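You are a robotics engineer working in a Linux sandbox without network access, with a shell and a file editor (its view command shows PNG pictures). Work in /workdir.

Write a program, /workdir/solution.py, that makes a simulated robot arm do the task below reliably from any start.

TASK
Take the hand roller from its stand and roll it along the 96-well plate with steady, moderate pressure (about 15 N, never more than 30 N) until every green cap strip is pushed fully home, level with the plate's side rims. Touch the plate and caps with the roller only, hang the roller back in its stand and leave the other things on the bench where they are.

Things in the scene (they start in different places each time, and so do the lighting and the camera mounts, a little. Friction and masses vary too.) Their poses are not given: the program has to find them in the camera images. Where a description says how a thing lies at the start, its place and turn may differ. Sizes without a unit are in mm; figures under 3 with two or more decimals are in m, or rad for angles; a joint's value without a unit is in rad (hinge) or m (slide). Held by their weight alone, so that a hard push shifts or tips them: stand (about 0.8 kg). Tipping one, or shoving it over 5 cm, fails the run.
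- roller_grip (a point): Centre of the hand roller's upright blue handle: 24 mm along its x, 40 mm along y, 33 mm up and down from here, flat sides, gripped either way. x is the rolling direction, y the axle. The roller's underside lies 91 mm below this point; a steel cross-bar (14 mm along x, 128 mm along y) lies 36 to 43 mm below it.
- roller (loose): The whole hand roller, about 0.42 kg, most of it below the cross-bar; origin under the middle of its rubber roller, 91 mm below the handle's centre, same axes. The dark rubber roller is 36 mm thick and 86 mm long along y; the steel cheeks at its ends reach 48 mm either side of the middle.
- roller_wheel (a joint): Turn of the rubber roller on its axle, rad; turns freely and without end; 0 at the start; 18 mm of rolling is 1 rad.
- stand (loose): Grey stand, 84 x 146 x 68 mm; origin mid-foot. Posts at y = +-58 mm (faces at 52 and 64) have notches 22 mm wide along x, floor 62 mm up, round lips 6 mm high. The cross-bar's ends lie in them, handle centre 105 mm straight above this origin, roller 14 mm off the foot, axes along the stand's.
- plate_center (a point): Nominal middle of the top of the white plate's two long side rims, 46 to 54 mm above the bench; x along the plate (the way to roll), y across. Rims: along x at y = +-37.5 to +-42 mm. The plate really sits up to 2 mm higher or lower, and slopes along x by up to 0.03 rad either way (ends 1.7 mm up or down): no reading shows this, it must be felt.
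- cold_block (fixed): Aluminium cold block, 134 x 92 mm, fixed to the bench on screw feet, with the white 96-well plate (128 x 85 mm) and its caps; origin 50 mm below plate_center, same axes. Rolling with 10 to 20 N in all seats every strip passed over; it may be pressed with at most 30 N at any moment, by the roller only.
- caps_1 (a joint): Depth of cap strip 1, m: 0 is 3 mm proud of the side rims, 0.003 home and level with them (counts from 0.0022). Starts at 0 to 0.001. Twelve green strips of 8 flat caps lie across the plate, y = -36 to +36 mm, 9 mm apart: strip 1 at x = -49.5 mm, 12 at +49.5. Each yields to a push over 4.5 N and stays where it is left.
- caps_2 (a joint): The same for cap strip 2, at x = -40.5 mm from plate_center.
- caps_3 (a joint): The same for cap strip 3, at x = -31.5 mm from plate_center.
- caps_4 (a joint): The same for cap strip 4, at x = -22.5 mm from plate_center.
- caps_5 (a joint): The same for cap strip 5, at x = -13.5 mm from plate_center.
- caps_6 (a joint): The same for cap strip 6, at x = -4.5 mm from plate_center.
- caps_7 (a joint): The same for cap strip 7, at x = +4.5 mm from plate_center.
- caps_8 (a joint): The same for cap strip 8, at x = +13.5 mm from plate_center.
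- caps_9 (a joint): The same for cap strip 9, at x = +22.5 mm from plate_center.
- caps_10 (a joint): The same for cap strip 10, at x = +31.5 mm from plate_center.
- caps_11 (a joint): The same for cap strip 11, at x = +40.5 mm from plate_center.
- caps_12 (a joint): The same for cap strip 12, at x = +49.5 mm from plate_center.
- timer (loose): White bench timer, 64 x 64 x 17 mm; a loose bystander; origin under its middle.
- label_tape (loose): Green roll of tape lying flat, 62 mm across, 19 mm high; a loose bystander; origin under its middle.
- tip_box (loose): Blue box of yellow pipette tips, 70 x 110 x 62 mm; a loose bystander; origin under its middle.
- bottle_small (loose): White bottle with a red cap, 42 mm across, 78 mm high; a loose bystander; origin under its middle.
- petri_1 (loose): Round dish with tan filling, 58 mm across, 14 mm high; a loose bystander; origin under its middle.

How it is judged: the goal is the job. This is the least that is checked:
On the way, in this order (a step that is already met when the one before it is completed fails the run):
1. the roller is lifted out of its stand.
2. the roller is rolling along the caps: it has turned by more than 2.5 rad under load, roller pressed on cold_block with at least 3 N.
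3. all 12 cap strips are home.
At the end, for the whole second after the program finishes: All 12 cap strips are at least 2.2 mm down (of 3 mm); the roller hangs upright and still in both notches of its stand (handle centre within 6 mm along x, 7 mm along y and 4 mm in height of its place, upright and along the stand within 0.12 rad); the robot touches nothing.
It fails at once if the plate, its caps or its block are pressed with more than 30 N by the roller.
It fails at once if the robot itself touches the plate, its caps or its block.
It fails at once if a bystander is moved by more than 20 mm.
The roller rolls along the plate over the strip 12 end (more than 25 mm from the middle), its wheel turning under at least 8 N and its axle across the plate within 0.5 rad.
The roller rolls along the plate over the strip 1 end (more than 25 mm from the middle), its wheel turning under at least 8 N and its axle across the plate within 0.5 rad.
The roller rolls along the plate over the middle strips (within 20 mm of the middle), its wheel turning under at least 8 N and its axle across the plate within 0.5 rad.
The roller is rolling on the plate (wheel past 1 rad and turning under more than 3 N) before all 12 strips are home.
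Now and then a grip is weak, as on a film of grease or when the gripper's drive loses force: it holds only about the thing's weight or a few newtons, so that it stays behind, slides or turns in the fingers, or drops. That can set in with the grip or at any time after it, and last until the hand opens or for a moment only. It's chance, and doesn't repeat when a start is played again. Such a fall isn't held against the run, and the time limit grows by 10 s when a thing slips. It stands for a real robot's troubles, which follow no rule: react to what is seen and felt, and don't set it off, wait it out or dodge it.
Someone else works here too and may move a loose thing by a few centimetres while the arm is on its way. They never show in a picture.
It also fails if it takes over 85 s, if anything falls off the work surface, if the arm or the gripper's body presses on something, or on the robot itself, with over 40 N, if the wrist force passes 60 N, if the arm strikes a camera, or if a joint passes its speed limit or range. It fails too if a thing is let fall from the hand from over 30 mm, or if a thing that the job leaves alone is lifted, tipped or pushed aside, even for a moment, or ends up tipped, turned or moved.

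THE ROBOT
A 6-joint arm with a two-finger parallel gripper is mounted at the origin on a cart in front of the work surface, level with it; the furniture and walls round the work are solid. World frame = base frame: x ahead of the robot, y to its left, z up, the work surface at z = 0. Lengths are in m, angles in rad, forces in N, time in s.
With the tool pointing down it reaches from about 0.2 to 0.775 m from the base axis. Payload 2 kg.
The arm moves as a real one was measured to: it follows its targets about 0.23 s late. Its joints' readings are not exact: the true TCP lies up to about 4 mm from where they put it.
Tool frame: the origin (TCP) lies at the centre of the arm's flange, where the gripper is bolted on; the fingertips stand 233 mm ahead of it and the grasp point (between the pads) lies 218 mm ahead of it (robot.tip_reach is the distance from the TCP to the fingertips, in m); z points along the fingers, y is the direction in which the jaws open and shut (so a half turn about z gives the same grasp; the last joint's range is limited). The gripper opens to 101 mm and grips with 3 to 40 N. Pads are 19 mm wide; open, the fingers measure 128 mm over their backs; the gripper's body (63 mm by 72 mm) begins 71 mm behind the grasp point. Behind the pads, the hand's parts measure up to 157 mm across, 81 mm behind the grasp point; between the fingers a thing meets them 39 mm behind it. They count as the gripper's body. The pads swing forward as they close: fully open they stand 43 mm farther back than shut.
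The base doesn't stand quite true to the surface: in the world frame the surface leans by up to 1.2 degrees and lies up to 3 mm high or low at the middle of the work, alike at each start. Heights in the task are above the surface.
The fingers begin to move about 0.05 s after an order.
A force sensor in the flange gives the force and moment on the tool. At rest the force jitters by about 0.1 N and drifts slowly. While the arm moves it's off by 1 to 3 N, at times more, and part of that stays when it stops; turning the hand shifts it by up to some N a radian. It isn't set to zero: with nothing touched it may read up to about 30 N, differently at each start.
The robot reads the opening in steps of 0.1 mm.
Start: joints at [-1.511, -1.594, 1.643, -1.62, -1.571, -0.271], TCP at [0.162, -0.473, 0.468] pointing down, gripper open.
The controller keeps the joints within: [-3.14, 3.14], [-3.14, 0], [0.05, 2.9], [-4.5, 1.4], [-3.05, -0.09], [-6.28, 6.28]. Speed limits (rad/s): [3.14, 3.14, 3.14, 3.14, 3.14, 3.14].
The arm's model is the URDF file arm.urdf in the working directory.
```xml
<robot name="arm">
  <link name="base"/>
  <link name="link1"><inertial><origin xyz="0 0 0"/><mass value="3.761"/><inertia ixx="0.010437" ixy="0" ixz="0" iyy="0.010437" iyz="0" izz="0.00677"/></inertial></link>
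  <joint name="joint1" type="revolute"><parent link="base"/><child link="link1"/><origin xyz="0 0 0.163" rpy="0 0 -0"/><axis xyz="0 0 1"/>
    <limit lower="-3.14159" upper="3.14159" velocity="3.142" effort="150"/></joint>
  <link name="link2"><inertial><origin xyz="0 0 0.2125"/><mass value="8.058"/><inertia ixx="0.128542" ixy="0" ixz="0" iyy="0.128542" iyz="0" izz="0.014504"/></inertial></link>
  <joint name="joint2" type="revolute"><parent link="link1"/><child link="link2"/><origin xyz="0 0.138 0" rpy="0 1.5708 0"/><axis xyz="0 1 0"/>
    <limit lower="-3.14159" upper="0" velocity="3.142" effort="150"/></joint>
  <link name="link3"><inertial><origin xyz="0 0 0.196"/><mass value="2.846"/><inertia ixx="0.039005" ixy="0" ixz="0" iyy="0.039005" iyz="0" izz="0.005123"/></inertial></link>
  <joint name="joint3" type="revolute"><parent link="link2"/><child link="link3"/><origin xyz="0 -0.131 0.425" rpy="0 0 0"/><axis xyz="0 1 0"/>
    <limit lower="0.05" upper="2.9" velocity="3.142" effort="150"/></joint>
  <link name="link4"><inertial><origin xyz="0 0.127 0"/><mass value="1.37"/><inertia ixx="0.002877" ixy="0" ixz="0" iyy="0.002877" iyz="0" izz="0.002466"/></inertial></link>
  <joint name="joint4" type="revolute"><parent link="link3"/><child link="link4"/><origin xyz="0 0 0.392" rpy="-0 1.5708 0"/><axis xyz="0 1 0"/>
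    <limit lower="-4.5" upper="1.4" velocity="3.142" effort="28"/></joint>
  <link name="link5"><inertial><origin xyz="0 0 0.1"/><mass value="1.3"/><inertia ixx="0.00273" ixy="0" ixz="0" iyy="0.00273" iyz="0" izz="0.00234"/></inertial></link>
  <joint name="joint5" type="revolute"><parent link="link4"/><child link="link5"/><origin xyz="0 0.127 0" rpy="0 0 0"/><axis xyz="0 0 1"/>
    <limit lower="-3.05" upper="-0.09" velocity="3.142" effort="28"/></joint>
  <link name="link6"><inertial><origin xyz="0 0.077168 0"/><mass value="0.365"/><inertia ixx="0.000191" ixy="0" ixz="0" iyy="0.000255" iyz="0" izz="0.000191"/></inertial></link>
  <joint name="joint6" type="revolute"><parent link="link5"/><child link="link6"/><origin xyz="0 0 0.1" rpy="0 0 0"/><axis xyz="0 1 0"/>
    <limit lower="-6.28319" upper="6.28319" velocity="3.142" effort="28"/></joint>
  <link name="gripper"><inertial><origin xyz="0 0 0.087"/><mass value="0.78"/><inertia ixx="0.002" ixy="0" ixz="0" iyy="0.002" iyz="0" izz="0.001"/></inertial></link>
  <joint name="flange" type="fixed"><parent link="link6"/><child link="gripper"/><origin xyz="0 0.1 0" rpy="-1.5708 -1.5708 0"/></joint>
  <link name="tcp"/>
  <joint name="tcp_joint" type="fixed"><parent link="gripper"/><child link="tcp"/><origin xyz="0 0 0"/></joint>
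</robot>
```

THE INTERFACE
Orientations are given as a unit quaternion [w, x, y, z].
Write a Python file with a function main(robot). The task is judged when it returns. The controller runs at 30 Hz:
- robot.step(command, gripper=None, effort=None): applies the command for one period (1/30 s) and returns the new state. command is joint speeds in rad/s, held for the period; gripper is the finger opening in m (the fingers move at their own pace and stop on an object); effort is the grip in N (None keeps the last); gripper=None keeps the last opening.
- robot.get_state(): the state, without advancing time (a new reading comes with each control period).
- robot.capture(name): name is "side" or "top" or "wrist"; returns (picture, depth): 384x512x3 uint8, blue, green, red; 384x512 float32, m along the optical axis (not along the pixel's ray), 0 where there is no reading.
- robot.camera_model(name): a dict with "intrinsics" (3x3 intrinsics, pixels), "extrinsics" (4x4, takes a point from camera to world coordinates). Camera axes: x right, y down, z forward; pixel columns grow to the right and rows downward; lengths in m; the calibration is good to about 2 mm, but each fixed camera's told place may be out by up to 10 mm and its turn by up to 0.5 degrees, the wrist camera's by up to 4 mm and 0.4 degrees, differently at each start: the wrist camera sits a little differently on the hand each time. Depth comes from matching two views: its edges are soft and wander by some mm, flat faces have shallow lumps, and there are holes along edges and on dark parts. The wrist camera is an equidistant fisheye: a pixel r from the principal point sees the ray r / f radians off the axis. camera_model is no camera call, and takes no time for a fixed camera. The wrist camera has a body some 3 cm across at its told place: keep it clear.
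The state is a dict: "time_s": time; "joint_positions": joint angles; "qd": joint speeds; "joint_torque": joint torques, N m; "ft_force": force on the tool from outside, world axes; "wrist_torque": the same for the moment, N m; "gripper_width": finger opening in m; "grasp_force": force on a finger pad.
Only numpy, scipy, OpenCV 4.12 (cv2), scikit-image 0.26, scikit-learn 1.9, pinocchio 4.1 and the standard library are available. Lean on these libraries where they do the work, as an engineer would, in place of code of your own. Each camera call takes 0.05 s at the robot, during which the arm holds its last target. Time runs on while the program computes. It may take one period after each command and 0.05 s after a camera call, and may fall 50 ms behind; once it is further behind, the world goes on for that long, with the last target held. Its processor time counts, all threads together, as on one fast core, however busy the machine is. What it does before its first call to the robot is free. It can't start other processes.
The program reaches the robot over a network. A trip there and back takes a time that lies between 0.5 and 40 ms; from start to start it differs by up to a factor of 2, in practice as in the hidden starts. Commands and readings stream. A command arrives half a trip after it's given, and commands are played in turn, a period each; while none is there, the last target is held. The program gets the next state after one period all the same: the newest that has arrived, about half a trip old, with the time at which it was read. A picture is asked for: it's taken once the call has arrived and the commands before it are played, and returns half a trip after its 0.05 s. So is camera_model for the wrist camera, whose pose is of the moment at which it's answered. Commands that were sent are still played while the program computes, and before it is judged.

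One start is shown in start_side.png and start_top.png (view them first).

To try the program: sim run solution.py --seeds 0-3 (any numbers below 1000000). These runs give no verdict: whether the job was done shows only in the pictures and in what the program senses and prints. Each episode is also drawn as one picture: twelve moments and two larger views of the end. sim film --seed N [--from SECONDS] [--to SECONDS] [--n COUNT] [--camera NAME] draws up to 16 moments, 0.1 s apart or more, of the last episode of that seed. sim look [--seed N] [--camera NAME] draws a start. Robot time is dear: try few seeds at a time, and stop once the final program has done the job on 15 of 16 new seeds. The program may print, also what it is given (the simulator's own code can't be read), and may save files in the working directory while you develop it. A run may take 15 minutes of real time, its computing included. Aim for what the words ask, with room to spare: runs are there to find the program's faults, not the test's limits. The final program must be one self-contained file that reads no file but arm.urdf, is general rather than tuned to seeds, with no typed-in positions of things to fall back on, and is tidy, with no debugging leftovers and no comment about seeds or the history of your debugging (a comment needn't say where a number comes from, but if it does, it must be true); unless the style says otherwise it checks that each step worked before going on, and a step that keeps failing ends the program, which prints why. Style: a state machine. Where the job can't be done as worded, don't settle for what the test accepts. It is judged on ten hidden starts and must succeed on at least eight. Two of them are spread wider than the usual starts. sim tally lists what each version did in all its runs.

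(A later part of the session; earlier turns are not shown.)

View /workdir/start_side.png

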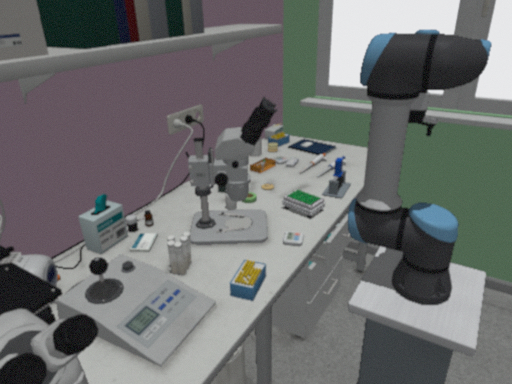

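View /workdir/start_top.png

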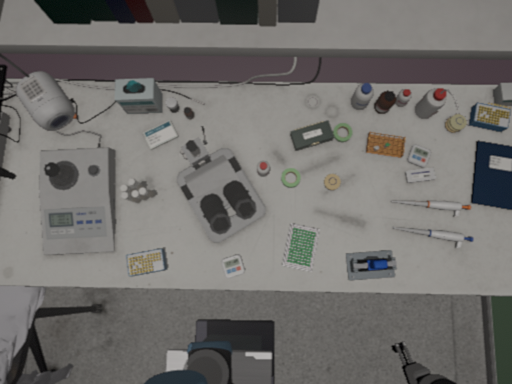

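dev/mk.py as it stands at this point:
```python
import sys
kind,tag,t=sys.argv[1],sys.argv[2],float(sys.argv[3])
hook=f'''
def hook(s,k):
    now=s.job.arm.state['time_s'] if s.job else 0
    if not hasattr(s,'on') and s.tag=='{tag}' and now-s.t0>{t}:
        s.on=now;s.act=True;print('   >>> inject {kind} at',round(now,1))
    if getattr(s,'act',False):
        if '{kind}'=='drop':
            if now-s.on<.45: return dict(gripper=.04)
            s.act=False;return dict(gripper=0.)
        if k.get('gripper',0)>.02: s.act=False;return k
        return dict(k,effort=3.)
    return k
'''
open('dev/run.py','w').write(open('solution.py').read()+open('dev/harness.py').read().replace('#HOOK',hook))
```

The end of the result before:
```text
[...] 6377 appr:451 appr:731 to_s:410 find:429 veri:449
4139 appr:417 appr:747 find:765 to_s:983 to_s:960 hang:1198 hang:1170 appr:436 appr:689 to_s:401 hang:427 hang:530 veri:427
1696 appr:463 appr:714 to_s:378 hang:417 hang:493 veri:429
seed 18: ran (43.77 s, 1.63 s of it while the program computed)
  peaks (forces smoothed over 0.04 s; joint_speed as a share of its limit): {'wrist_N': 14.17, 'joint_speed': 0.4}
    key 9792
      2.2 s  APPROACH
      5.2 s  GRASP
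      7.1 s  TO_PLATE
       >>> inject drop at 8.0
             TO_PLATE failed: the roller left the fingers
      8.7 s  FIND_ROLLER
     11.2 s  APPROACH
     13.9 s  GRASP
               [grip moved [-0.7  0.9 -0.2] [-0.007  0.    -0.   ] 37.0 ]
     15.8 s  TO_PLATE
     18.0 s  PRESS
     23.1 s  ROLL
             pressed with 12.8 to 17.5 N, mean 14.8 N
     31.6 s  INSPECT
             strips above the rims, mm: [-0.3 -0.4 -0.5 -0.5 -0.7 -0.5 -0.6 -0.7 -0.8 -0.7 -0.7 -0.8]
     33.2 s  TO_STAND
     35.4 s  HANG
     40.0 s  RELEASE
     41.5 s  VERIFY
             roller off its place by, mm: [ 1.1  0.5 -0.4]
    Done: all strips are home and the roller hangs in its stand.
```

```bash
cd /workdir; cat solution.py; awk 'length>100' solution.py
```

```bash
cd /workdir; F='grep -v -E "printed|drawn|SURVEY|MEASURE|^1 run"'; python dev/mk.py drop to_plate 0.95; sim run dev/run.py --seeds 18,23| eval $F
```

```text
"""Seat the cap strips of a 96-well plate with a hand roller, then hang the roller up again.

The top camera finds the plate and the stand roughly. The wrist camera then measures the
plate, the stand and the roller in the hand, so its mounting error cancels between them.
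The flange force sensor sets the rolling pressure. A state machine (Job) runs the steps.

Poses are 4x4 matrices. A roller pose has its origin at the centre of the handle.
"""
from collections import Counter, deque
from contextlib import suppress
from enum import Enum, auto
from itertools import product

import cv2
import numpy as np
import pinocchio as pin
from scipy import ndimage

DT = 1 / 30
MM = 1e-3

# Geometry of the things, m.
HANDLE_THICKNESS = 0.024
HANDLE_WIDTH = 0.040
ROLLER_DROP = 0.091          # handle centre to the underside of the rubber
AXLE_DROP = 0.073            # handle centre to the axle
HANG_HEIGHT = 0.105          # handle centre above the stand's origin
CAP_FIELD = np.array([0.107, 0.072])
CAP_PITCH = 0.009
STRIP_X = (np.arange(12) - 5.5) * CAP_PITCH
RIM_Y = 0.040

# The hand.
GRASP_REACH = 0.218          # flange to grasp point
FINGER_REACH = 0.238         # nothing of the hand lies beyond this
EASY_REACH = 0.68            # flange to base axis, with the tool leaning outward
OPEN = 0.101
FIRM_GRIP = 40.0             # N
PIVOT_GRIP = 7.0             # N, carries the roller but lets it swing upright
PIVOT_LEAN = 0.45            # rad, the lean at which the pads' friction stops that swing

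# The work.
ROLLER_WEIGHT = 4.1          # N
ROLL_FORCE = 15.0            # N
ROLL_BAND = 4.0              # N, the roller advances only this close to ROLL_FORCE
ABORT_FORCE = 24.0           # N
FORCE_GAIN = 0.22 * MM       # m/s per N, for a contact of about 9 N/mm and the arm's lag
SLOPE_TIME = 2.0             # s, in which the force loop learns the plate's slope
ROLL_SPEED = 0.014           # m/s
ROLL_END = 0.055             # the roll runs between -ROLL_END and +ROLL_END along the plate
REGRIP_END = 0.030           # the fingers let go no farther than this from the plate's middle
PROUD_LIMIT = 0.3 * MM       # a strip seen higher than this above the rims is not home
CARRY_LIFT = 0.081           # above the roller's place in the stand; clears every loose thing
MAX_LEAN = 0.8               # rad, of the tool while it hangs up a roller held askew
MAX_PASSES = 3
MAX_FAILURES = 4             # of any one state
TIME_LIMIT = 85.0
SLIP_ALLOWANCE = 10.0


class State(Enum):
    SURVEY = auto()
    MEASURE_PLATE = auto()
    APPROACH = auto()
    GRASP = auto()
    TO_PLATE = auto()
    PRESS = auto()
    ROLL = auto()
    REGRIP = auto()
    INSPECT = auto()
    TO_STAND = auto()
    HANG = auto()
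    RELEASE = auto()
    VERIFY = auto()
    FIND_ROLLER = auto()
    PICK_UP = auto()
    SWING_UPRIGHT = auto()
    DONE = auto()


class StepFailed(Exception):
    """A step did not work. `remedy` is the state that deals with it; None means try again."""

    def __init__(self, why, remedy=None):
        super().__init__(why)
        self.remedy = remedy


class Slipped(StepFailed):
    """The roller moved in the fingers or left them."""


# ---------------------------------------------------------------- poses

def pose(rotation=np.eye(3), position=(0, 0, 0)):
    result = np.eye(4)
    result[:3, :3], result[:3, 3] = rotation, position
    return result


def shift(x=0.0, y=0.0, z=0.0):
    return pose(position=(x, y, z))


def turn(x=0.0, y=0.0, z=0.0):
    return pose(pin.exp3(np.array([x, y, z], float)))


def upright(position, x_hint, up):
    """The pose with z along `up` and x as near to `x_hint` as that allows."""
    y = np.cross(up, x_hint)
    y /= np.linalg.norm(y)
    return pose(np.column_stack([np.cross(y, up), y, up]), position)


def facing_ahead(frame):
    """Of a symmetric thing's two poses, the one whose x points away from the robot."""
    return frame if frame[0, 0] >= 0 else frame @ turn(z=np.pi)


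def to_local(frame, points):
    return (points - frame[:3, 3]) @ frame[:3, :3]


def to_world(frame, points):
    return points @ frame[:3, :3].T + frame[:3, 3]


def difference(a, b):
    """Offset and rotation vector of pose b, in the axes of pose a."""
    relative = np.linalg.inv(a) @ b
    return relative[:3, 3], pin.log3(relative[:3, :3])


def agree(a, b, distance, angle):
    offset, rotation = difference(a, b)
    return np.linalg.norm(offset) < distance and np.linalg.norm(rotation) < angle


# The tool in the roller's frame: jaws on the handle's wide faces, camera looking along the axle.
GRIP = pose([[0, -1, 0], [-1, 0, 0], [0, 0, -1]], (0, 0, GRASP_REACH))


# ---------------------------------------------------------------- shape models

def box_distance(points, centre, half, radius=0.0):
    """Signed distance to a box with rounded edges; the box is given in mm."""
    q = np.abs(points - np.multiply(centre, MM)) - (np.array(half) - radius) * MM
    outside = np.maximum(q, 0)
    inside = np.minimum(np.maximum(np.maximum(q[:, 0], q[:, 1]), q[:, 2]), 0)
    return np.sqrt(np.einsum("ij,ij->i", outside, outside)) + inside - radius * MM


def mirrored(points):
    return np.column_stack([np.abs(points[:, :2]), points[:, 2]])


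def roller_distance(points):
    p = mirrored(points)
    rubber = np.maximum(np.hypot(p[:, 0], p[:, 2] + AXLE_DROP) - 0.018, p[:, 1] - 0.043)
    return np.minimum.reduce([
        box_distance(p, (0, 0, 0), (12, 20, 33), 4),             # handle
        box_distance(p, (0, 0, -33), (15, 23, 3), 1),            # its collar
        box_distance(p, (0, 0, -39.5), (7, 64, 3.5)),            # cross-bar
        box_distance(p, (0, 46, -61), (8, 2, 20)),               # cheeks
        rubber])


def stand_distance(points):
    p = mirrored(points)
    return np.minimum.reduce([
        box_distance(p, (0, 0, 4), (42, 73, 4)),                 # foot
        box_distance(p, (0, 58, 31), (19, 6, 31)),               # posts
        box_distance(p, (15, 58, 62), (4, 6, 6), 3)])            # lips


def best_guess(distance, points, guesses, gate=0.006):
    """The guessed pose that puts the most points near the shape's surface."""
    sample = points[::max(1, len(points) // 300)]
    d = distance(np.vstack([to_local(guess, sample) for guess in guesses]))
    score = np.clip(1 - (d / gate) ** 2, 0, None).reshape(len(guesses), -1).sum(1)
    return guesses[score.argmax()]


def fit_shape(distance, points, guess, free=range(6), gates=(0.012, 0.006, 0.003)):
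    """Robust fit of a shape's pose to points; returns the pose and the points that lie on it.

    `free` lists the motions allowed: 0-2 shifts along and 3-5 turns about the shape's axes.
    """
    free, frame = list(free), guess
    near = points[distance(to_local(frame, points)) < 2 * gates[0]]
    sample = near[::max(1, len(near) // 1500)]
    if len(sample) < 30:
        return frame, sample[:0]
    for gate in np.repeat(gates, 5):
        local = to_local(frame, sample)
        d = distance(local)
        normal = np.column_stack([distance(local + e) - d for e in np.eye(3) * 1e-5]) / 1e-5
        jacobian = np.column_stack([normal, np.cross(local, normal)])[:, free]
        weighted = jacobian.T * np.clip(1 - (d / gate) ** 2, 0, None) ** 2
        damping = np.diag(np.array([1, 1, 1, 2e-3, 2e-3, 2e-3])[free])
        step = np.zeros(6)
        step[free] = np.linalg.solve(weighted @ jacobian + damping, weighted @ d)
        frame = frame @ shift(*step[:3]) @ turn(*step[3:])
    return frame, near[np.abs(distance(to_local(frame, near))) < 0.002]


# ---------------------------------------------------------------- perception

class View:
    """One picture as world points, each with its colour."""

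    def __init__(self, picture, depth, intrinsics, camera, fisheye):
        # Leave out holes and the smeared readings along depth edges.
        filled = np.where(depth > 0, depth, cv2.medianBlur(depth, 3))
        step = cv2.morphologyEx(filled, cv2.MORPH_GRADIENT, np.ones((3, 3), np.uint8))
        rows, columns = np.nonzero((depth > 0) & (step < 0.04 * depth))
        x = (columns - intrinsics[0, 2]) / intrinsics[0, 0]
        y = (rows - intrinsics[1, 2]) / intrinsics[1, 1]
        if fisheye:
            angle = np.maximum(np.hypot(x, y), 1e-9)
            stretch = np.tan(angle) / angle
            x, y = x * stretch, y * stretch
        rays = np.column_stack([x, y, np.ones_like(x)])
        self.points = to_world(camera, rays * depth[rows, columns, None])
        # Most of any picture is grey bench and floor, which gives the light's tint.
        coarse = picture[::8, ::8].reshape(-1, 3) + 1.0
        tint = np.median(coarse / coarse.mean(1, keepdims=True), axis=0)
        balanced = cv2.transform(picture, np.diag(1 / tint))
        hue, saturation, value = cv2.cvtColor(balanced, cv2.COLOR_BGR2HSV)[rows, columns].T
        palest = 70 if fisheye else 35      # from afar the caps blend with the white plate
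        self.green = (hue > 45) & (hue < 90) & (saturation > palest) & (value > 20)
        self.blue = (hue > 98) & (hue < 128) & (saturation > 110) & (value > 25)


def fit_bench(view, near, radius):
    """The bench surface round a point, as a pose whose z is the surface's normal."""
    points = view.points[::5]
    points = points[np.linalg.norm(points[:, :2] - near[:2], axis=1) < radius]
    points = points[np.abs(points[:, 2]) < 0.03]
    if len(points) < 200:
        raise StepFailed("the bench is not in view")
    design = np.column_stack([points[:, :2] - near[:2], np.ones(len(points))])
    plane = np.array([0, 0, np.median(points[:, 2])])
    for gate in (0.006, 0.004, 0.003, 0.002, 0.002):
        flat = np.abs(design @ plane - points[:, 2]) < gate
        plane = np.linalg.lstsq(design[flat], points[flat, 2], rcond=None)[0]
    up = np.array([-plane[0], -plane[1], 1])
    return upright((near[0], near[1], plane[2]), (1, 0, 0), up / np.linalg.norm(up))


def clusters(points, cell):
    """Groups of points that hang together when seen from above, largest first."""
    if len(points) == 0:
        return []
    index = ((points[:, :2] - points[:, :2].min(0)) / cell).astype(int)
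    grid = np.zeros(index.max(0) + 1, bool)
    grid[tuple(index.T)] = True
    labels, count = ndimage.label(grid, np.ones((3, 3)))
    label = labels[tuple(index.T)]
    return sorted((points[label == i + 1] for i in range(count)), key=len, reverse=True)


def find_plate(view, bench, tolerance):
    """Pose of the middle of the cap tops, x along the plate."""
    green = to_local(bench, view.points[view.green])
    for caps in clusters(green[(green[:, 2] > 0.035) & (green[:, 2] < 0.07)], 0.006):
        if len(caps) < 100:
            break
        centre, size, degrees = cv2.minAreaRect(caps[:, :2].astype(np.float32))
        if np.abs(np.sort(size)[::-1] - CAP_FIELD).max() < tolerance:
            yaw = np.radians(degrees + (90 if size[0] < size[1] else 0))
            return facing_ahead(bench @ shift(*centre, np.median(caps[:, 2])) @ turn(z=yaw))
    raise StepFailed("the plate's green caps are not in view")


def refine_plate(view, plate):
    """Turn and shift a plate pose, good to a few mm, onto the grid of the caps."""
    caps = to_local(plate, view.points[view.green])
    caps = caps[np.all(np.abs(caps) < (0.058, 0.040, 0.004), axis=1)]
    slope = np.polyfit(caps[:, 0], caps[:, 2], 1)
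    caps = caps[caps[:, 2] > np.polyval(slope, caps[:, 0])]

    def grid_wave(yaw):
        # An even number of caps each way puts the plate's middle half a pitch off the grid.
        return -np.exp(2j * np.pi * to_local(turn(z=yaw), caps)[:, :2] / CAP_PITCH).mean(0)

    yaw = max(np.linspace(-0.04, 0.04, 41), key=lambda angle: np.abs(grid_wave(angle)).sum())
    return plate @ turn(z=yaw) @ shift(*np.angle(grid_wave(yaw)) * CAP_PITCH / (2 * np.pi))


def search_stand(view, bench, reach, yaws):
    """Best match of the stand's height pattern within `reach` of the bench pose's origin."""
    cell, margin = 0.003, 34
    half = int(reach / cell) + margin
    local = to_local(bench, view.points)
    local = local[(np.abs(local[:, :2]).max(1) < half * cell) & (local[:, 2] > -0.01)]
    index = np.round(local[:, :2] / cell).astype(int) + half
    layers = []
    for low, high in ((-0.01, 0.004), (0.004, 0.013), (0.052, 0.076)):   # bench, foot, posts
        layer = np.zeros((2 * half + 1,) * 2, np.float32)
        layer[tuple(index[(local[:, 2] > low) & (local[:, 2] <= high)].T)] = 1
        layers.append(layer)
    u, v = np.mgrid[-margin:margin + 1, -margin:margin + 1] * cell
    best = (-np.inf, None)
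    for yaw in yaws:
        x = np.abs(u * np.cos(yaw) + v * np.sin(yaw))
        y = np.abs(v * np.cos(yaw) - u * np.sin(yaw))
        foot = 1.0 * ((x < 0.042) & (y < 0.073))
        posts = 1.0 * ((x < 0.020) & (np.abs(y - 0.058) < 0.008))
        middle = 1.0 * ((x < 0.020) & (y < 0.066))
        patterns = (-foot, foot - posts - 0.5 * (1 - foot), 4 * posts - (1 - middle))
        score = sum(cv2.matchTemplate(layer, pattern.astype(np.float32), cv2.TM_CCORR)
                    for layer, pattern in zip(layers, patterns))
        if score.max() > best[0]:
            peak = np.array(np.unravel_index(score.argmax(), score.shape))
            best = (score.max(), bench @ shift(*(peak + margin - half) * cell) @ turn(z=yaw))
    return best


def find_loaded_stand(view, bench):
    """Rough pose of the stand, looked for under everything blue at the handle's height."""
    blue = to_local(bench, view.points[view.blue])
    tops = clusters(blue[(blue[:, 2] > 0.115) & (blue[:, 2] < 0.155)], 0.008)
    yaws = np.arange(-np.pi / 2, np.pi / 2, 0.1)
    found = [search_stand(view, bench @ shift(*top[:, :2].mean(0)), 0.02, yaws)
             for top in tops[:5] if len(top) > 10]
    score, stand = max(found, key=lambda match: match[0], default=(0, None))
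    if score < 150:
        raise StepFailed("the roller's stand is not in view")
    return stand


def measure_stand(view, guess):
    """Exact pose of the stand, which may have been moved from `guess`, from a wrist view."""
    bench = fit_bench(view, guess[:3, 3], 0.2)
    yaw = np.arctan2(guess[1, 0], guess[0, 0])
    score, stand = search_stand(view, bench, 0.08, yaw + np.arange(-6, 7) * 0.1)
    if score < 100:
        raise StepFailed("the stand is not in view")
    local = to_local(stand, view.points)
    roller_room = (np.abs(local[:, 1]) < 0.050) & (local[:, 2] > 0.013)
    bar_room = (np.abs(local[:, 0]) < 0.010) & (local[:, 2] > 0.064)
    keep = (local[:, 2] > 0.004) & (local[:, 2] < 0.072) & ~roller_room & ~bar_room
    stand, on_it = fit_shape(stand_distance, view.points[keep], stand, (0, 1, 2, 5), (0.006, 0.003))
    if np.sum(to_local(stand, on_it)[:, 2] > 0.04) < 60:
        raise StepFailed("the stand's posts are hidden")
    return stand


def fits_handle(view, roller):
    """Whether the blue seen round a roller pose really lies on that roller's handle."""
    blue = to_local(roller, view.points[view.blue])
< truncated lines 354-671 >
...arm.force @ self.plate[:3, 2]
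        if pressing > ABORT_FORCE:
            self.arm.halt()
            self.arm.move(self.on_plate(self.roll_x, 0.005), 0.03, np.inf)
            raise StepFailed("the pressure rose too high", State.PRESS)
        self.roll_z += FORCE_GAIN * (pressing - wanted) * DT
        self.arm.step(self.on_plate(self.roll_x, self.roll_z))
        return pressing

    def require_grip_on_plate(self):
        """Look at the roller while it rests on the plate; the hand stays where it is."""
        held = self.check_grip(self.arm.look())
        roller = self.arm.target @ np.linalg.inv(self.grip)
        self.roll_z = to_local(self.plate, roller[:3, 3])[2] - ROLLER_DROP
        centred = agree(np.linalg.inv(GRIP), np.linalg.inv(self.grip), 0.012, 0.15)
        if not (held and centred) or self.fingers_weak():
            raise Slipped("the grip has given way", State.REGRIP)

    def raise_handle(self):
        """Lead the pinched handle in an arc about the axle, as far as it pivots freely."""
        start = self.arm.target
        lever = (start @ shift(z=GRASP_REACH))[:3, 3] - (self.fallen @ shift(z=-AXLE_DROP))[:3, 3]
        axis = np.cross(lever, (0, 0, 1))
        lean = np.arctan2(np.linalg.norm(axis), lever[2])
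        if lean > PIVOT_LEAN:
            rotation = axis / np.linalg.norm(axis) * (lean - PIVOT_LEAN)
            self.arm.follow(lambda s: shift(*(pin.exp3(s * rotation) @ lever - lever)) @ start, 1.6)

    # -- states

    def survey(self):
        view = self.arm.look_from_top()
        bench = fit_bench(view, np.array([0.5, 0.0, 0.0]), 0.6)
        self.plate = find_plate(view, bench, 0.018)
        self.stand = find_loaded_stand(view, bench)
        return State.MEASURE_PLATE

    def measure_plate(self):
        self.arm.move(self.plate @ shift(z=0.12) @ GRIP, 0.25)
        self.arm.wait()
        view = self.arm.look()
        bench = fit_bench(view, self.plate[:3, 3], 0.2)
        self.plate = refine_plate(view, find_plate(view, bench, 0.008))
        return State.APPROACH

    def approach(self):
        """Bring the open hand down round the handle, following the stand if it is moved."""
        self.grip = GRIP
        if self.arm.width < OPEN - 0.005:
            self.arm.set_fingers(OPEN)
        self.arm.rise(self.over_stand(0.05)[2, 3])
        handle, height = self.stand @ shift(z=HANG_HEIGHT), 0.06
        for _ in range(6):
            self.arm.move(handle @ shift(z=height) @ GRIP, 0.2 if height else 0.06)
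            self.arm.wait()
            self.arm.tare()
            view = self.arm.look()
            self.stand = measure_stand(view, self.stand)
            roller = measure_hanging(view, self.stand)
            if roller is None:
                raise StepFailed("the roller is not in its stand", State.FIND_ROLLER)
            expected, handle = handle, pose(self.stand[:3, :3], roller[:3, 3])
            if height == 0 and agree(expected, handle, 0.002, 0.03):
                return State.GRASP
            if agree(expected, handle, 0.02, 0.2):
                height = 0
            else:
                height = 0.06
                self.arm.rise(self.over_stand(height)[2, 3])
        raise StepFailed("the handle does not stay in one place")

    def grasp(self):
        """Close on the handle and see that the roller comes along for the first centimetre."""
        seat = self.arm.target
        if not self.arm.close_on(HANDLE_THICKNESS):
            raise StepFailed("the fingers missed the handle", State.APPROACH)
        self.check_grip(self.arm.look())
        self.arm.move(shift(z=0.01) @ seat, 0.02)
        self.arm.wait(0.3)
        if not self.check_grip(self.arm.look()) or self.fingers_weak():
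            self.arm.move(self.over_stand(0), 0.02)
            self.arm.wait(0.3)
            raise Slipped("the roller slid in the fingers", State.APPROACH)
        return State.TO_STAND if self.rolling_finished else State.TO_PLATE

    def to_plate(self):
        self.rise_to_carry()
        self.arm.move(self.on_plate(self.roll_x, 0.045))
        self.arm.wait(0.3)
        self.check_grip(self.arm.look())
        return State.PRESS

    def press(self):
        """Set the roller down on the plate and build up the rolling pressure."""
        self.arm.move(self.on_plate(self.roll_x, 0.014), 0.04)
        self.arm.wait(0.3)
        self.check_grip(self.arm.look())
        self.arm.move(self.on_plate(self.roll_x, 0.004), 0.02)
        self.arm.wait()
        self.arm.tare()
        self.roll_z = 0.004
        for _ in range(round(7 / DT)):
            if self.regulate(ROLL_FORCE) > ROLL_FORCE - 1.5:
                self.require_grip_on_plate()
                return State.ROLL
            if self.roll_z < -0.009 or self.fingers_weak():
                break
        self.require_grip_on_plate()
        raise StepFailed("the pressure did not build up")

    def roll(self):
        """Roll to the far end under force control, pausing whenever the pressure is off."""
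        speed, slope, paused, forces = 0.0, 0.0, 0, []
        while self.roll_x < ROLL_END:
            forces.append(self.regulate(ROLL_FORCE))
            in_band = abs(forces[-1] - ROLL_FORCE) < ROLL_BAND
            speed = min(speed + ROLL_SPEED / 8, ROLL_SPEED) if in_band else 0.0
            slope += FORCE_GAIN * (forces[-1] - ROLL_FORCE) * speed / ROLL_SPEED ** 2 * DT / SLOPE_TIME
            self.roll_x += speed * DT
            self.roll_z += slope * speed * DT
            paused = 0 if in_band else paused + 1
            if paused == round(0.6 / DT) or self.fingers_weak():
                self.require_grip_on_plate()
            if paused * DT > 3:
                raise StepFailed("the pressure cannot be held", State.PRESS)
        for _ in range(round(0.4 / DT)):
            forces.append(self.regulate(ROLL_FORCE))
        print(f"         pressed with {min(forces):.1f} to {max(forces):.1f} N,"
              f" mean {np.mean(forces):.1f} N")
        self.require_grip_on_plate()
        return State.INSPECT

    def regrip(self):
        """Rest the roller on the plate, ease the fingers off the handle and take it afresh."""
        self.regrips += 1
        if self.regrips > 2:
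            raise StepFailed("taking it afresh on the plate does not help", State.TO_STAND)
        resume = max(self.roll_x - 0.012, -ROLL_END)
        rest = ROLLER_WEIGHT + 1
        for _ in range(round(4 / DT)):
            # The loose roller leans and its wheel runs out a little: keep it off the ends.
            inward = np.clip(self.roll_x, -REGRIP_END, REGRIP_END) - self.roll_x
            self.roll_x += np.clip(inward, -ROLL_SPEED * DT, ROLL_SPEED * DT)
            if abs(self.regulate(rest) - rest) < 1 and abs(inward) < 0.1 * MM:
                break
        self.arm.wait(0.3)
        self.check_grip(self.arm.look())
        underside = (self.arm.tool @ np.linalg.inv(self.grip) @ shift(z=-ROLLER_DROP))[:3, 3]
        self.arm.set_fingers(HANDLE_THICKNESS + 0.005 * self.regrips)
        self.grip = GRIP
        self.arm.move(self.on_plate(self.roll_x, to_local(self.plate, underside)[2]), 0.02)
        self.arm.wait(0.3)
        if not self.arm.close_on(HANDLE_THICKNESS):
            raise StepFailed("the fingers missed the handle", State.FIND_ROLLER)
        self.check_grip(self.arm.look())
        self.arm.move(self.on_plate(self.roll_x, 0.01), 0.03)
        self.roll_x = resume
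        return State.PRESS

    def inspect(self):
        """Lift off and compare every strip's height with the rims."""
        self.arm.move(self.on_plate(self.roll_x, 0.02), 0.05, 35.0)
        self.arm.move(self.on_plate(ROLL_END + 0.025, 0.045), 0.06)
        self.arm.wait()
        view = self.arm.look()
        heights = strip_heights(view, self.plate)
        print("         strips above the rims, mm:", np.round(heights / MM, 1))
        self.caps_home = bool(np.all(heights < PROUD_LIMIT))
        self.check_grip(view)
        self.passes += 1
        self.roll_x = -ROLL_END
        return State.TO_STAND if self.rolling_finished else State.TO_PLATE

    def to_stand(self):
        """Line the roller up above the stand, wherever that is now."""
        self.rise_to_carry()
        aside = 0.0
        for _ in range(5):
            self.arm.move(self.over_stand(CARRY_LIFT, aside))
            self.arm.wait()
            view = self.arm.look()
            self.check_grip(view)
            expected = self.stand
            try:
                self.stand = measure_stand(view, expected)
            except StepFailed:
                aside = -aside or 0.05                       # look past the hand
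                continue
            if agree(expected, self.stand, 0.01, 0.1):
                self.arm.move(self.over_stand(CARRY_LIFT), 0.08)
                return State.HANG
        raise StepFailed("the roller does not line up with the stand")

    def hang(self):
        """Lower the cross-bar into the notches until the stand carries the roller."""
        self.arm.wait(0.2)
        self.arm.tare()
        try:
            self.arm.move(self.over_stand(0.012), 0.035, 8.0)
            self.arm.wait(0.3)
            view = self.arm.look()
            self.check_grip(view)
            with suppress(StepFailed):                       # the hand may hide the posts by now
                self.stand = measure_stand(view, self.stand)
            self.arm.tare()
            self.arm.move(self.over_stand(0.002), 0.012, 8.0)
        except StepFailed as failure:
            failure.remedy = failure.remedy or State.TO_STAND
            raise
        for height in np.arange(0.002, -0.005, -0.003 * DT):
            self.arm.step(self.over_stand(height))
            if self.arm.force[2] > 0.75 * ROLLER_WEIGHT:
                break
        self.arm.halt()
        self.check_grip(self.arm.look())
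        offset, _ = difference(self.stand @ shift(z=HANG_HEIGHT),
                               self.arm.tool @ np.linalg.inv(self.grip))
        if abs(offset[2]) > 0.002:
            raise StepFailed("the cross-bar is not down in the notches", State.TO_STAND)
        return State.RELEASE

    def release(self):
        self.arm.set_fingers(OPEN)
        self.regrips = 0
        self.arm.rise(self.over_stand(0.06)[2, 3])
        return State.VERIFY if self.rolling_finished else State.APPROACH

    def verify(self):
        """See that the roller hangs properly."""
        self.arm.move(self.over_stand(0.06))
        self.arm.wait()
        view = self.arm.look()
        self.stand = measure_stand(view, self.stand)
        roller = measure_hanging(view, self.stand)
        if roller is None:
            raise StepFailed("the roller is not in its stand", State.FIND_ROLLER)
        offset, rotation = difference(self.stand @ shift(z=HANG_HEIGHT), roller)
        print("         roller off its place by, mm:", np.round(offset / MM, 1))
        if np.any(np.abs(offset) > (0.005, 0.005, 0.003)) or np.linalg.norm(rotation) > 0.08:
            raise StepFailed("the roller hangs askew", State.APPROACH)
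        return State.DONE

    def find_roller(self):
        """Look from above for a roller that is neither in the hand nor known to be hung up."""
        self.arm.set_fingers(OPEN)
        self.grip, self.roll_x, self.regrips = GRIP, -ROLL_END, 0
        lookout = self.over_stand(0.11)
        self.arm.rise(lookout[2, 3], 0.2)
        for share in (0.4, 0.0, 1.0):                        # of the way from stand to plate
            place = shift(*share * (self.plate[:2, 3] - self.stand[:2, 3])) @ lookout
            self.arm.move(place)
            self.arm.wait()
            view = self.arm.look()
            with suppress(StepFailed):
                stand = measure_stand(view, self.stand)
                roller = measure_hanging(view, stand)
                if roller is not None and agree(stand @ shift(z=HANG_HEIGHT), roller, 0.015, 0.35):
                    self.stand = stand
                    return State.VERIFY if self.rolling_finished else State.APPROACH
            bench = fit_bench(view, place[:3, 3], 0.25)
            self.fallen = find_fallen(view, bench, self.plate, self.stand)
            if self.fallen is not None:
                self.pinch, _ = plan_pinch(view, self.fallen, self.arm.target[:3, 1])
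                return State.PICK_UP
        raise StepFailed("the roller cannot be found")

    def pick_up(self):
        """Pinch the fallen roller's handle from above and raise it, the wheel staying put."""
        try:
            self.arm.move(self.pinch @ shift(z=-0.12))
            self.arm.wait()
            view = self.arm.look()
            bench = fit_bench(view, self.fallen[:3, 3], 0.25)
            self.fallen = find_fallen(view, bench, self.plate, self.stand)
            if self.fallen is None:
                raise StepFailed("the roller is no longer there")
            self.pinch, width = plan_pinch(view, self.fallen, self.arm.target[:3, 1])
            self.arm.set_fingers(width + 0.016)
            self.arm.tare()
            self.arm.move(self.pinch @ shift(z=-0.06), 0.1)
            self.arm.move(self.pinch, 0.025, 6.0)
            self.arm.wait(0.3)
            if not self.arm.close_on(width, PIVOT_GRIP):
                raise StepFailed("the fingers missed the handle")
            self.grip = np.linalg.inv(self.fallen) @ self.arm.tool
            self.raise_handle()
        except StepFailed as failure:
            failure.remedy = State.FIND_ROLLER
            raise
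        self.pivot_effort = PIVOT_GRIP
        return State.SWING_UPRIGHT

    def swing_upright(self):
        """Lift the lightly pinched roller, which its own weight keeps nearly upright."""
        self.arm.step(effort=self.pivot_effort)
        pinch = self.arm.target @ shift(z=GRASP_REACH)
        pinch = pinch @ turn(y=np.arctan2(-pinch[2, 0], -pinch[2, 2]))       # tool upright
        pinch[2, 3] = self.stand[2, 3] + HANG_HEIGHT + CARRY_LIFT + 0.02
        self.arm.move(pinch @ shift(z=-GRASP_REACH), 0.07)
        self.arm.wait(0.3)
        self.arm.step(effort=FIRM_GRIP)
        self.arm.wait(0.3)
        self.check_grip(self.arm.look())
        if -self.grip[2, 2] < np.cos(MAX_LEAN):
            self.pivot_effort *= 0.75
            raise StepFailed("the roller does not swing upright")
        # Hang it the nearer way round, unless that leans the hand out of the arm's reach.
        if self.over_stand(0)[:3, 1] @ self.arm.target[:3, 1] < 0:
            self.grip = turn(z=np.pi) @ self.grip
        reach = max(EASY_REACH, np.linalg.norm(self.stand[:2, 3]))
        if np.linalg.norm(self.over_stand(0)[:2, 3]) > reach:
            self.grip = turn(z=np.pi) @ self.grip
        return State.TO_STAND


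def main(robot):
    Job(Arm(robot)).run()
                if np.all((q > self.model.lowerPositionLimit) & (q < self.model.upperPositionLimit)):
            slope += FORCE_GAIN * (forces[-1] - ROLL_FORCE) * speed / ROLL_SPEED ** 2 * DT / SLOPE_TIME
```

```text
seed 18: stopped at 95.01 s: out of time (95.01 s, 2.93 s of it while the program computed)
  peaks (forces smoothed over 0.04 s; joint_speed as a share of its limit): {'wrist_N': 13.68, 'joint_speed': 0.43}
    key 9792
      2.2 s  APPROACH
      5.1 s  GRASP
      7.0 s  TO_PLATE
       >>> inject drop at 7.9
             TO_PLATE failed: the roller left the fingers
      8.7 s  FIND_ROLLER
     11.3 s  PICK_UP
             PICK_UP failed: the fingers missed the handle
     17.8 s  FIND_ROLLER
     21.5 s  PICK_UP
             PICK_UP failed: the fingers missed the handle
     28.1 s  FIND_ROLLER
     31.8 s  PICK_UP
             PICK_UP failed: the fingers missed the handle
     38.5 s  FIND_ROLLER
     42.2 s  PICK_UP
     50.2 s  SWING_UPRIGHT
             SWING_UPRIGHT failed: the roller left the fingers
     51.1 s  FIND_ROLLER
               [stand moved [  3.2 -31.2   0.4] [ 0.    0.   -0.19] ]
               [stand moved [  1.5 -31.7   0.3] [-0.    0.   -0.18] ]
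     55.3 s  PICK_UP
     62.7 s  SWING_UPRIGHT
               [grip moved [21.8 -0.  15.7] [-0.    -1.079 -0.   ] 47.8 ]
     64.9 s  TO_STAND
               [stand moved [  1.1 -33.1   0.1] [-0.01 -0.   -0.18] ]
     68.0 s  HANG
     72.7 s  RELEASE
     74.0 s  APPROACH
     77.7 s  GRASP
     79.5 s  TO_PLATE
     81.9 s  PRESS
     87.0 s  ROLL
seed 23: ran (64.75 s, 2.44 s of it while the program computed)
  peaks (forces smoothed over 0.04 s; joint_speed as a share of its limit): {'wrist_N': 12.41, 'joint_speed': 0.47}
    key 5963
      2.2 s  APPROACH
      5.5 s  GRASP
      7.4 s  TO_PLATE
       >>> inject drop at 8.4
             TO_PLATE failed: the roller left the fingers
      9.1 s  FIND_ROLLER
     12.8 s  PICK_UP
     20.4 s  SWING_UPRIGHT
               [grip moved [15.8 -0.1 20.8] [ 0.    -1.335 -0.   ] 48.3 ]
     22.6 s  TO_STAND
     24.9 s  HANG
     29.6 s  RELEASE
     30.9 s  APPROACH
     34.7 s  GRASP
     36.6 s  TO_PLATE
     39.0 s  PRESS
     44.0 s  ROLL
             pressed with 12.2 to 16.2 N, mean 14.6 N
     52.4 s  INSPECT
             strips above the rims, mm: [-0.2 -0.3 -0.4 -0.3 -0.5 -0.5 -0.4 -0.4 -0.5 -0.3 -0.4 -0.6]
     54.0 s  TO_STAND
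     56.4 s  HANG
     61.0 s  RELEASE
     62.5 s  VERIFY
             roller off its place by, mm: [ 0.7  1.  -0.3]
    Done: all strips are home and the roller hangs in its stand.
2 run
```

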